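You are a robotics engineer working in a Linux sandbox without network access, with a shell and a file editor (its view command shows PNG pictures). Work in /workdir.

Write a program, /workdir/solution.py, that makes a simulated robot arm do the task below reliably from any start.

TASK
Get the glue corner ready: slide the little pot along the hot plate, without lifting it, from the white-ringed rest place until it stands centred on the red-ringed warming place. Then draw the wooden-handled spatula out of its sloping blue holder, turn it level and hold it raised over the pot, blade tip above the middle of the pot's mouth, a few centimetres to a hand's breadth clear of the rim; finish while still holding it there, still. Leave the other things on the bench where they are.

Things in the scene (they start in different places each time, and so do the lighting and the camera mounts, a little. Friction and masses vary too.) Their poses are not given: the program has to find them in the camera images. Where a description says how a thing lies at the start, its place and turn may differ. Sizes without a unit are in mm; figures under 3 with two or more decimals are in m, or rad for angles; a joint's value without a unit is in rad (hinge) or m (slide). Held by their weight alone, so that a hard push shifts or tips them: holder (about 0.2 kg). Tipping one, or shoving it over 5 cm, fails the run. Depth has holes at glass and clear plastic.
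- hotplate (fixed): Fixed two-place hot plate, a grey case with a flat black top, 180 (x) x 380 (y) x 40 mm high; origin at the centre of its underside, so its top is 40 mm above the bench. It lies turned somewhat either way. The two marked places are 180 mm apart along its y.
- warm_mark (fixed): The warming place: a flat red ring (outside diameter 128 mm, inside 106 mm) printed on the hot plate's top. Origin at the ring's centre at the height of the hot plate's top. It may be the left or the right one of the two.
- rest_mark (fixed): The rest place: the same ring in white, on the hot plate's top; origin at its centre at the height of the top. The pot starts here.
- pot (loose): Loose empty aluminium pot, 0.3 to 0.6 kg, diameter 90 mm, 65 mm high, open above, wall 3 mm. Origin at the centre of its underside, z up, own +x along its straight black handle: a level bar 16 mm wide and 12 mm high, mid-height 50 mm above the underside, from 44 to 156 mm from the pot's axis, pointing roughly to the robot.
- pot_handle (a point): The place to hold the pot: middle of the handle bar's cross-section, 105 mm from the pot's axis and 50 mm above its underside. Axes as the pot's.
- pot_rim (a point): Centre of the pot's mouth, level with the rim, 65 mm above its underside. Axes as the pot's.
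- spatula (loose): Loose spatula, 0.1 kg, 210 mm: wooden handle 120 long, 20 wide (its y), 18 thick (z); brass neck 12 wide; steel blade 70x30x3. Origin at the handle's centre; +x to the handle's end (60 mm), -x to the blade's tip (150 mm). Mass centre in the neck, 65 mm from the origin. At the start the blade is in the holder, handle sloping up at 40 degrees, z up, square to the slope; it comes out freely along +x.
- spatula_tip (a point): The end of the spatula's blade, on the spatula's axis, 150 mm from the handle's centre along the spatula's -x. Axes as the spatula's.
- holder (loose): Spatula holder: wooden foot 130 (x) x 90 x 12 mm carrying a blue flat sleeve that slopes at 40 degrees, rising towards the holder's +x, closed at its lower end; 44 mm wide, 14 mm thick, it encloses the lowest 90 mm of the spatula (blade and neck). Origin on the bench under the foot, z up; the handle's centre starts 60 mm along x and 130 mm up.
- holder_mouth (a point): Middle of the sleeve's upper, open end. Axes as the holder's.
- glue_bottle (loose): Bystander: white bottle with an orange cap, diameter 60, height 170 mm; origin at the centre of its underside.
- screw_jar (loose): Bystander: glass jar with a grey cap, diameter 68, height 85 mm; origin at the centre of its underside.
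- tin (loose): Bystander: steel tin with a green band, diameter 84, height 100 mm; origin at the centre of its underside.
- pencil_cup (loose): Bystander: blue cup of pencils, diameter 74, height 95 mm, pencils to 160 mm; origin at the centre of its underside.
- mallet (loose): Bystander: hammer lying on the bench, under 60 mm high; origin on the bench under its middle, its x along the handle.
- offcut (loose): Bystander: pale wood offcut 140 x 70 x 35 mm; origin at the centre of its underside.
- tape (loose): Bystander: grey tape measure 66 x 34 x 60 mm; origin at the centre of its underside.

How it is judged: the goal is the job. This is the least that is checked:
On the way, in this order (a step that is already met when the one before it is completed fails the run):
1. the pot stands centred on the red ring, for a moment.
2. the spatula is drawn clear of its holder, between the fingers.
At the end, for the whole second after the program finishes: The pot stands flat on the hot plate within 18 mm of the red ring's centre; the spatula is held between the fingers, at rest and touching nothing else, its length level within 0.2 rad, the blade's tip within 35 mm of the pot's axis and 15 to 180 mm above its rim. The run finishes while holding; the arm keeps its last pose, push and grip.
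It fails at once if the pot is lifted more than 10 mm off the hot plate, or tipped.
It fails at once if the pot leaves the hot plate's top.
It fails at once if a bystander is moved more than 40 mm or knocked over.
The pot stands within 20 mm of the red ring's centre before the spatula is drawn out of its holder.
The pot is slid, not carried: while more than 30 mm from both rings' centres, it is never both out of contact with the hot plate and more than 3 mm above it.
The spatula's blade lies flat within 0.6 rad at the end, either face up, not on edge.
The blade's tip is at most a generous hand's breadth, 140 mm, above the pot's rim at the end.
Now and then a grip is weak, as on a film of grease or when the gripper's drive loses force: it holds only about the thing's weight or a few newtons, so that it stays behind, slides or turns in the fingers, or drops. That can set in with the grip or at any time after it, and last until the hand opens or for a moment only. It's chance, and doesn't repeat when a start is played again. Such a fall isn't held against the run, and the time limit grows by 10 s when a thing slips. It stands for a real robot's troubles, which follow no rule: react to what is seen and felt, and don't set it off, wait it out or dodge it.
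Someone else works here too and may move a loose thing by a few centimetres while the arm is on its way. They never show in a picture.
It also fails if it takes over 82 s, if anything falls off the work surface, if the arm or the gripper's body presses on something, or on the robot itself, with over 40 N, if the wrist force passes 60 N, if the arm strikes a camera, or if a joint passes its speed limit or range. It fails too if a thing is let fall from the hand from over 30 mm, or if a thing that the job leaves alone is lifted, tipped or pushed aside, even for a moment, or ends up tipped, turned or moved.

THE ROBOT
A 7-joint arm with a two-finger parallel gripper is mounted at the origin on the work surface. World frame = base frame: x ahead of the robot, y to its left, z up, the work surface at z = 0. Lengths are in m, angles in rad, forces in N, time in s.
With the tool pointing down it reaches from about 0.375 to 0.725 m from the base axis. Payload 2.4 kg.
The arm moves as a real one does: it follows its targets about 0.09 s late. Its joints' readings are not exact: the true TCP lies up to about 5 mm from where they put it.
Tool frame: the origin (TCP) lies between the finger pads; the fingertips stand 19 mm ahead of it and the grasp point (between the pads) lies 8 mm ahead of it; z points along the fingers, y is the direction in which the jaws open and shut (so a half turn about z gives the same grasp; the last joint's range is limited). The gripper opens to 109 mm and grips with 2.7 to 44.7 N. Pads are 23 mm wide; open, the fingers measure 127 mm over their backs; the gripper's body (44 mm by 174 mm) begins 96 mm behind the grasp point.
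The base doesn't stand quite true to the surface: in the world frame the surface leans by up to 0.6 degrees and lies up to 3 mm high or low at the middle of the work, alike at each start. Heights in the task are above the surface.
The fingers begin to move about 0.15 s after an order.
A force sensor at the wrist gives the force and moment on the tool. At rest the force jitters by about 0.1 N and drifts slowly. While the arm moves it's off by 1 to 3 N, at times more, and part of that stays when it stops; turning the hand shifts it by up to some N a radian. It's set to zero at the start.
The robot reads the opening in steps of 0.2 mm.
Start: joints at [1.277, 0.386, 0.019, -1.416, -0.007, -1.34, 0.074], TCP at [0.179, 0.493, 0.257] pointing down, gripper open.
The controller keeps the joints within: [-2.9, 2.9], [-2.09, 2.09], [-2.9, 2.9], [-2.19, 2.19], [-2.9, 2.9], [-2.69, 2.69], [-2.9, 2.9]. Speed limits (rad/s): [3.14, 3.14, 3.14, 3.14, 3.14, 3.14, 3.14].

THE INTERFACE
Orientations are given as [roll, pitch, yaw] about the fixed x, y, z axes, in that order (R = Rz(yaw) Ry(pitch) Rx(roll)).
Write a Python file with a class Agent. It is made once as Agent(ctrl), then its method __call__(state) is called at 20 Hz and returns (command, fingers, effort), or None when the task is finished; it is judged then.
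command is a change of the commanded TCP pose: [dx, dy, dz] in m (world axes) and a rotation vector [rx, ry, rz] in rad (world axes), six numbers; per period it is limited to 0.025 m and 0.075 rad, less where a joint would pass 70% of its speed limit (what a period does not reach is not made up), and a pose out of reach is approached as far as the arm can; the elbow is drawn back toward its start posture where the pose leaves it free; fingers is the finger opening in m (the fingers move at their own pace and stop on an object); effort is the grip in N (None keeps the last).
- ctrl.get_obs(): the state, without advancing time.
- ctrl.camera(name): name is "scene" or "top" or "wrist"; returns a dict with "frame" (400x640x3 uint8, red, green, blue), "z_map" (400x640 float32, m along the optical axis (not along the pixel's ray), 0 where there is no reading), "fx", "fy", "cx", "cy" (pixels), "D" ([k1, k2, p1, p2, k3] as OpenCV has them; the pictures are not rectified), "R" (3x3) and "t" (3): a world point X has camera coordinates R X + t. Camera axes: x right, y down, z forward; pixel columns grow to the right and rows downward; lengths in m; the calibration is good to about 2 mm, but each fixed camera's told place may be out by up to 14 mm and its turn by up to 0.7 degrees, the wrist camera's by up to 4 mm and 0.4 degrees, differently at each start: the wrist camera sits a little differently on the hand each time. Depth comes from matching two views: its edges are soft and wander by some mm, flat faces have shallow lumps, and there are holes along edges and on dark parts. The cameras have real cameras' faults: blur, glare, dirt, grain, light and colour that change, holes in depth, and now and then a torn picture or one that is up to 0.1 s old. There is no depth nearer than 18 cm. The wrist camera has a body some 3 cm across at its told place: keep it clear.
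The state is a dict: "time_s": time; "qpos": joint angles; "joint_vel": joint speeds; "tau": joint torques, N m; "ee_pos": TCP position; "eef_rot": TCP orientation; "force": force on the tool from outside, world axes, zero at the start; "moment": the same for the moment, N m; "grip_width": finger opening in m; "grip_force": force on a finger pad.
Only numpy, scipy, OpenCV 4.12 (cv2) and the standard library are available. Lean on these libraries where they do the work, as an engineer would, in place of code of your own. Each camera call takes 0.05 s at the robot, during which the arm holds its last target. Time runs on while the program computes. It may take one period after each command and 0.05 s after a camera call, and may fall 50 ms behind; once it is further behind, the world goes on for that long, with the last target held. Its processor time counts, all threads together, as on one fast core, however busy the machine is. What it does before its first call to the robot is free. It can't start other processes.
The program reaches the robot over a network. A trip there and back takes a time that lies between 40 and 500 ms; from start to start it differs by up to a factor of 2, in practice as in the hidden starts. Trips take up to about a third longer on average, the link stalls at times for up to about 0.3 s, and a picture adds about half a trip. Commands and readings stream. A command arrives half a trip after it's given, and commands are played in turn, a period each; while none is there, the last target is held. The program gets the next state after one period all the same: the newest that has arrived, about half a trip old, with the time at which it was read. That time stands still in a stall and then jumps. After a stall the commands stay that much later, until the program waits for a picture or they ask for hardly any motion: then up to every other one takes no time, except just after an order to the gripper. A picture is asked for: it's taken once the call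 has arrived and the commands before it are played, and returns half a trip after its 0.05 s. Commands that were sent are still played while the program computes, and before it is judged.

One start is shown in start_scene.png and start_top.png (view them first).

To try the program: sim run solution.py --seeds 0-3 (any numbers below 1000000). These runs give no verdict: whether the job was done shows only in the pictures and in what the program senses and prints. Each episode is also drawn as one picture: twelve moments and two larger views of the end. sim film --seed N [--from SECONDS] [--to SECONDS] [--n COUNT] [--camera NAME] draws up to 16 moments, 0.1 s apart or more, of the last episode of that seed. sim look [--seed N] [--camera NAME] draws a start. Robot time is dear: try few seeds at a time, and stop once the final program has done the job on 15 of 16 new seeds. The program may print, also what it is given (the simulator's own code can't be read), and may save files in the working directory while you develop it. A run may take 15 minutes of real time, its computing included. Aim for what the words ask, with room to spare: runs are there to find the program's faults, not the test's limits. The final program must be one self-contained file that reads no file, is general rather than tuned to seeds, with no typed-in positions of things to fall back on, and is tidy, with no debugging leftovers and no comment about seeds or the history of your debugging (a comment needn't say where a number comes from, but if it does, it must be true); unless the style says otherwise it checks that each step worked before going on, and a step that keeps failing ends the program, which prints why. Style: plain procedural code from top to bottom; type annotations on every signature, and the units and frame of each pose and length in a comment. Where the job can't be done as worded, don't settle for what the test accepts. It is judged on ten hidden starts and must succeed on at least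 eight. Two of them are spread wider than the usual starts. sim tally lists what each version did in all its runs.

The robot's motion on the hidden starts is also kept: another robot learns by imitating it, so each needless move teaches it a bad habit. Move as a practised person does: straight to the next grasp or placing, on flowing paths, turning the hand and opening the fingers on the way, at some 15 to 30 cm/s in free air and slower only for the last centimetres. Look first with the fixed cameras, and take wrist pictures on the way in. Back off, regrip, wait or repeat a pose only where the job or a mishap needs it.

View /workdir/start_scene.png

View /workdir/start_top.png

```bash
cd /workdir; ls -la; sim --help; sim run --help; sim look --help; sim film --help; nproc; python3 -V
```

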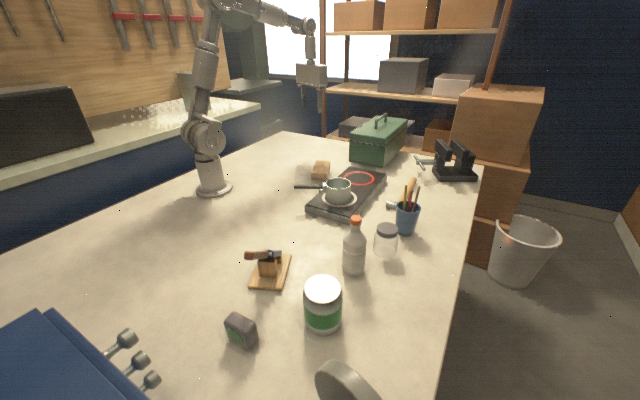

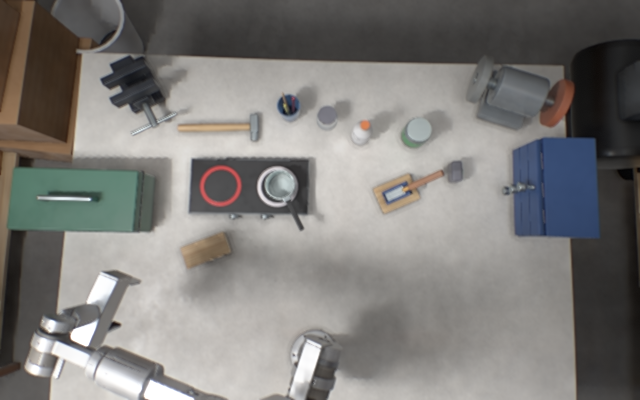

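```text
total 648
drwxr-xr-x  3 agent agent   4096 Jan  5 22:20 .
drwxr-xr-x 23 root  root    4096 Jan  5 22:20 ..
drwxr-xr-x  2 agent agent   4096 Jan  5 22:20 pics
-rw-r--r--  1 agent agent 401952 Jan  1  1970 start_scene.png
-rw-r--r--  1 agent agent 242946 Jan  1  1970 start_top.png
usage: sim [-h] {run,look,film,tally} ...

positional arguments:
  {run,look,film,tally}

options:
  -h, --help            show this help message and exit
usage: sim run [-h] [--seeds SEEDS] [--film] program

positional arguments:
  program

options:
  -h, --help     show this help message and exit
  --seeds SEEDS
  --film
usage: sim look [-h] [--seed SEED] [--camera CAMERA]

options:
  -h, --help       show this help message and exit
  --seed SEED
  --camera CAMERA
usage: sim film [-h] [--seed SEED] [--from START] [--to STOP] [--n N]
                [--camera CAMERA]

options:
  -h, --help       show this help message and exit
  --seed SEED
  --from START
  --to STOP
  --n N
  --camera CAMERA
4
Python 3.13.15
```

```bash
cd /workdir; for s in 1 2 3; do sim look --seed $s; done; sim look --seed 1 --camera wrist; sim look --seed 1 --camera top; ls pics; sim tally; python3 -c "import matplotlib, PIL"
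```

```text
picture: /workdir/pics/look_1.png
picture: /workdir/pics/look_2.png
picture: /workdir/pics/look_3.png
picture: /workdir/pics/look_4.png
picture: /workdir/pics/look_5.png
look_1.png
look_2.png
look_3.png
look_4.png
look_5.png
no runs yet
Traceback (most recent call last):
  File "<string>", line 1, in <module>
    import matplotlib, PIL
ModuleNotFoundError: No module named 'matplotlib'
```

```bash
cd /workdir; for s in 2 3 4 5 6; do sim look --seed $s --camera top; done; python3 -c "
import cv2,numpy as np
im=[cv2.imread(f'pics/look_{i}.png') for i in range(1,11)]
print([i.shape for i in im])
im=[cv2.resize(i,(640,400)) for i in im]+[np.zeros((400,640,3),'uint8')]*2
cv2.imwrite('m.png',np.vstack([np.hstack(im[i:i+3]) for i in range(0,12,3)]))"
```

View /workdir/m.png

```text
picture: /workdir/pics/look_6.png
picture: /workdir/pics/look_7.png
picture: /workdir/pics/look_8.png
picture: /workdir/pics/look_9.png
picture: /workdir/pics/look_10.png
[(400, 640, 3), (400, 640, 3), (400, 640, 3), (400, 640, 3), (400, 640, 3), (400, 640, 3), (400, 640, 3), (400, 640, 3), (400, 640, 3), (400, 640, 3)]
```

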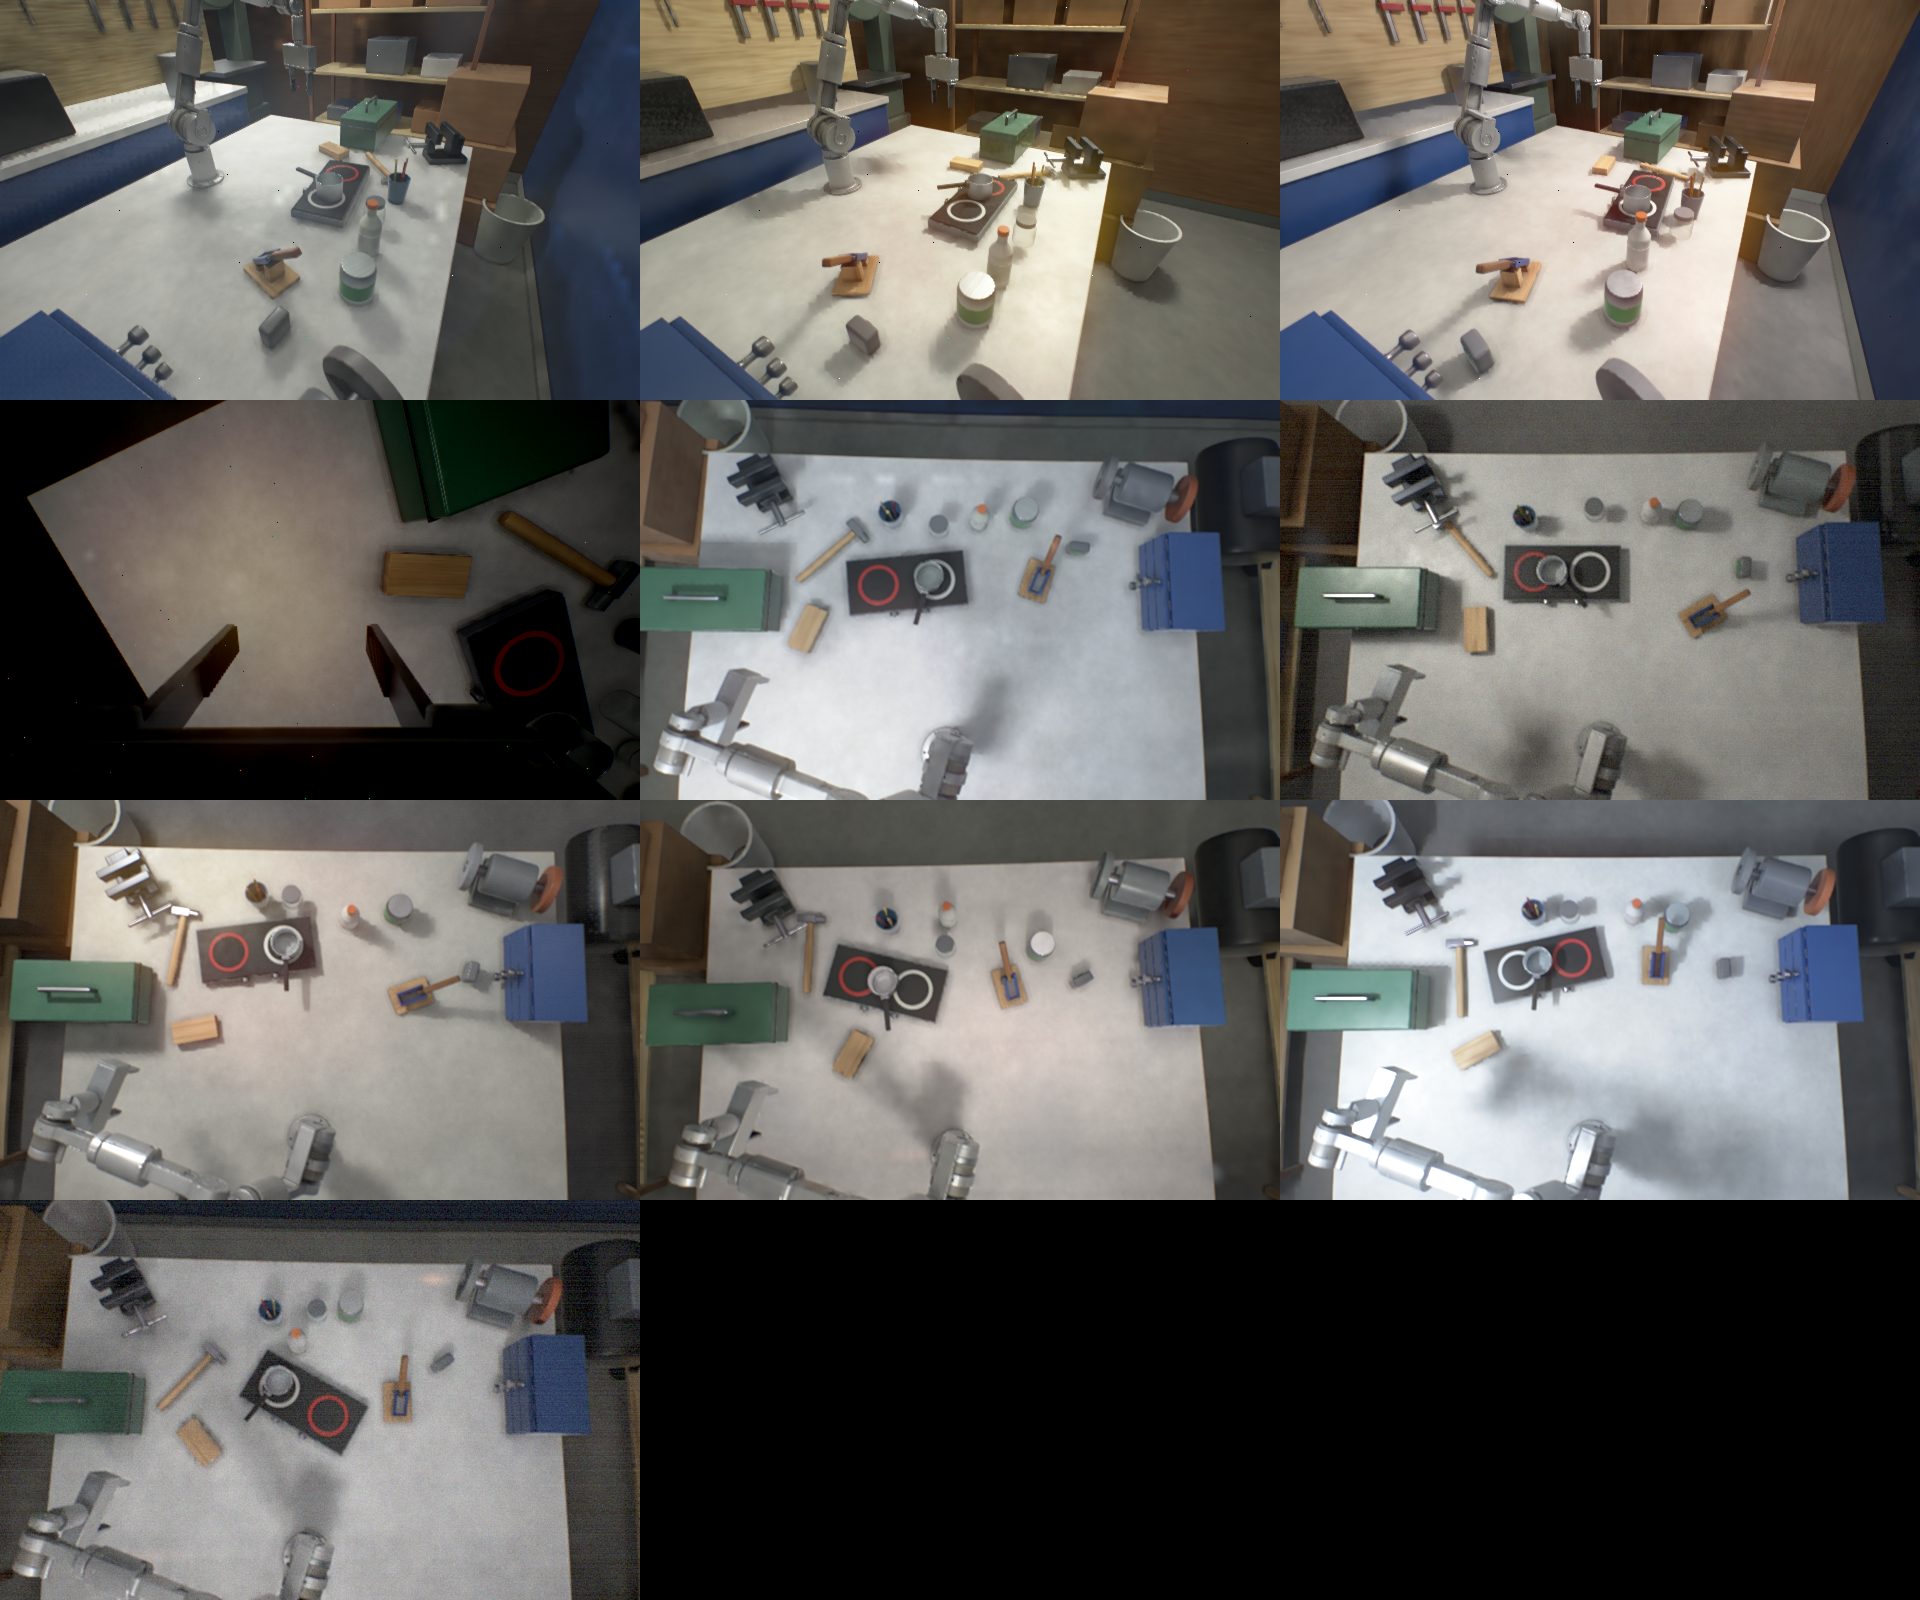

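```bash
cd /workdir; mkdir -p data; cat > probe0.py <<'E'
import numpy as np, pickle, os, time
class Agent:
    def __init__(s,ctrl): s.c=ctrl
    def __call__(s,st):
        d={'st':st}
        for n in ['top','scene','wrist']:
            d[n]=s.c.camera(n); print(n,s.c.get_obs()['time_s'])
        d['top2']=s.c.camera('top')
        tag='%.5f'%d['top']['t'][0]
        print(tag)
        pickle.dump(d,open('/workdir/data/start_%s.pkl'%tag,'wb'))
        return None
E
time sim run probe0.py --seeds 0-9; ls data; python3 -c "
import pickle,glob,numpy as np
np.set_printoptions(precision=4,suppress=True)
for f in glob.glob('data/*.pkl')[:2]:
  d=pickle.load(open(f,'rb'));print(d['st'])
  for n in ['top','scene','wrist']:
    c=d[n];print(n,{k:v for k,v in c.items() if k not in('frame','z_map')}, -np.array(c['R']).T@c['t'])
"
```

```text
seed 0: ran (1.96 s)
  peaks (forces smoothed over 0.04 s; joint_speed as a share of its limit): {'wrist_N': 0.03, 'joint_speed': 0.0}
  printed:
    top 0.125
    scene 0.2667
    wrist 0.4667
    -0.03590
seed 1: ran (1.88 s)
  peaks (forces smoothed over 0.04 s; joint_speed as a share of its limit): {'wrist_N': 0.03, 'joint_speed': 0.0}
  printed:
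    top 0.1167
    scene 0.2583
    wrist 0.4083
    -0.03746
seed 2: ran (1.92 s)
  peaks (forces smoothed over 0.04 s; joint_speed as a share of its limit): {'wrist_N': 0.03, 'joint_speed': 0.0}
  printed:
    top 0.2167
    scene 0.3333
    wrist 0.4667
    -0.00272
seed 3: ran (1.81 s)
  peaks (forces smoothed over 0.04 s; joint_speed as a share of its limit): {'wrist_N': 0.03, 'joint_speed': 0.0}
  printed:
    top 0.1
    scene 0.2333
    wrist 0.35
    -0.05222
seed 4: ran (1.9 s)
  peaks (forces smoothed over 0.04 s; joint_speed as a share of its limit): {'wrist_N': 0.03, 'joint_speed': 0.0}
  printed:
    top 0.1083
    scene 0.2667
    wrist 0.4167
    -0.02107
seed 5: ran (2.02 s)
  peaks (forces smoothed over 0.04 s; joint_speed as a share of its limit): {'wrist_N': 0.03, 'joint_speed': 0.0}
  printed:
    top 0.1
    scene 0.45
    wrist 0.575
    -0.03608
seed 6: ran (1.82 s)
  peaks (forces smoothed over 0.04 s; joint_speed as a share of its limit): {'wrist_N': 0.03, 'joint_speed': 0.0}
  printed:
    top 0.1
    scene 0.2667
    wrist 0.3833
    -0.05892
seed 7: ran (1.76 s)
  peaks (forces smoothed over 0.04 s; joint_speed as a share of its limit): {'wrist_N': 0.03, 'joint_speed': 0.0}
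  printed:
    top 0.0833
    scene 0.2083
    wrist 0.325
    -0.03159
seed 8: ran (1.81 s)
  peaks (forces smoothed over 0.04 s; joint_speed as a share of its limit): {'wrist_N': 0.03, 'joint_speed': 0.0}
  printed:
    top 0.1083
    scene 0.2333
    wrist 0.3583
    -0.04499
seed 9: ran (1.85 s)
  peaks (forces smoothed over 0.04 s; joint_speed as a share of its limit): {'wrist_N': 0.03, 'joint_speed': 0.0}
  printed:
    top 0.1083
    scene 0.25
    wrist 0.3917
    -0.02344
10 run
start_-0.00272.pkl
start_-0.02107.pkl
start_-0.02344.pkl
start_-0.03159.pkl
start_-0.03590.pkl
start_-0.03608.pkl
start_-0.03746.pkl
start_-0.04499.pkl
start_-0.05222.pkl
start_-0.05892.pkl
{'time_s': 0.0, 'qpos': array([ 1.2747,  0.3857,  0.022 , -1.4164, -0.0055, -1.3417,  0.0753]), 'joint_vel': array([-0.0008, -0.0009, -0.0008,  0.0002,  0.0001,  0.0016,  0.0001]), 'tau': array([ -0.0457, -23.888 ,  -0.9631,  10.466 ,  -0.372 ,   0.0782,
         0.0207]), 'ee_pos': array([0.1786, 0.4931, 0.2573]), 'eef_rot': array([-3.1388,  0.0024,  1.221 ]), 'force': array([0., 0., 0.]), 'moment': array([-0.0025, -0.0016, -0.0037]), 'grip_force': 0.0, 'grip_width': 0.108817}
top {'fx': 478.3, 'fy': 478.3, 'cx': 323.5, 'cy': 172.7, 'D': array([ 0.16, -0.22,  0.  ,  0.  ,  0.  ]), 'R': array([[ 0.0053, -1.    ,  0.0058],
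       [-0.9902, -0.0061, -0.1393],
       [ 0.1393, -0.005 , -0.9902]]), 't': array([-0.0359,  0.549 ,  1.5233])} [ 0.3316 -0.025   1.5851]
scene {'fx': 280.5925925925926, 'fy': 280.5925925925926, 'cx': 319.5, 'cy': 199.5, 'D': array([ 0.003 , -0.0001,  0.    ,  0.    ,  0.    ]), 'R': array([[ 0.8663,  0.4996,  0.0021],
       [ 0.2704, -0.4653, -0.8428],
       [-0.4201,  0.7307, -0.5382]]), 't': array([-0.4402, -0.0726,  1.1954])} [ 0.9031 -0.6873  0.5831]
wrist {'fx': 224.66666666666666, 'fy': 240.29999999999998, 'cx': 319.23333333333335, 'cy': 198.4333333333333, 'D': array([0., 0., 0., 0., 0.]), 'R': array([[ 0.9397, -0.3421, -0.0033],
       [-0.3284, -0.9049,  0.2708],
       [-0.0956, -0.2534, -0.9626]]), 't': array([-0.0106,  0.4686,  0.5626])} [0.2177 0.563  0.4146]
{'time_s': 0.0, 'qpos': array([ 1.2747,  0.3857,  0.022 , -1.4164, -0.0055, -1.3417,  0.0753]), 'joint_vel': array([ 0.0002, -0.001 , -0.0004,  0.0005, -0.0002, -0.    ,  0.0001]), 'tau': array([ -0.03  , -23.8754,  -0.9626,  10.4684,  -0.383 ,   0.0859,
         0.0112]), 'ee_pos': array([0.1786, 0.4931, 0.2573]), 'eef_rot': array([-3.1389,  0.0024,  1.221 ]), 'force': array([0., 0., 0.]), 'moment': array([0.0042, 0.0015, 0.002 ]), 'grip_force': 0.0, 'grip_width': 0.108817}
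top {'fx': 478.3, 'fy': 478.3, 'cx': 323.5, 'cy': 172.7, 'D': array([ 0.16, -0.22,  0.  ,  0.  ,  0.  ]), 'R': array([[ 0.0214, -0.9995,  0.0218],
       [-0.9872, -0.0246, -0.1577],
       [ 0.1581, -0.0181, -0.9873]]), 't': array([-0.0589,  0.5593,  1.4929])} [ 0.3174 -0.0181  1.5633]
scene {'fx': 280.5925925925926, 'fy': 280.5925925925926, 'cx': 319.5, 'cy': 199.5, 'D': array([ 0.003 , -0.0001,  0.    ,  0.    ,  0.    ]), 'R': array([[ 0.8448,  0.5348,  0.0157],
       [ 0.3075, -0.4614, -0.8322],
       [-0.4378,  0.7079, -0.5543]]), 't': array([-0.4265, -0.0917,  1.1843])} [ 0.9071 -0.6526  0.5868]
wrist {'fx': 224.66666666666666, 'fy': 240.29999999999998, 'cx': 319.23333333333335, 'cy': 198.4333333333333, 'D': array([0., 0., 0., 0., 0.]), 'R': array([[ 0.9397, -0.3421, -0.0033],
       [-0.3284, -0.9049,  0.2708],
       [-0.0957, -0.2534, -0.9626]]), 't': array([-0.0106,  0.4686,  0.5626])} [0.2177 0.563  0.4146]

real	0m12.387s
user	0m0.014s
sys	0m0.014s
```

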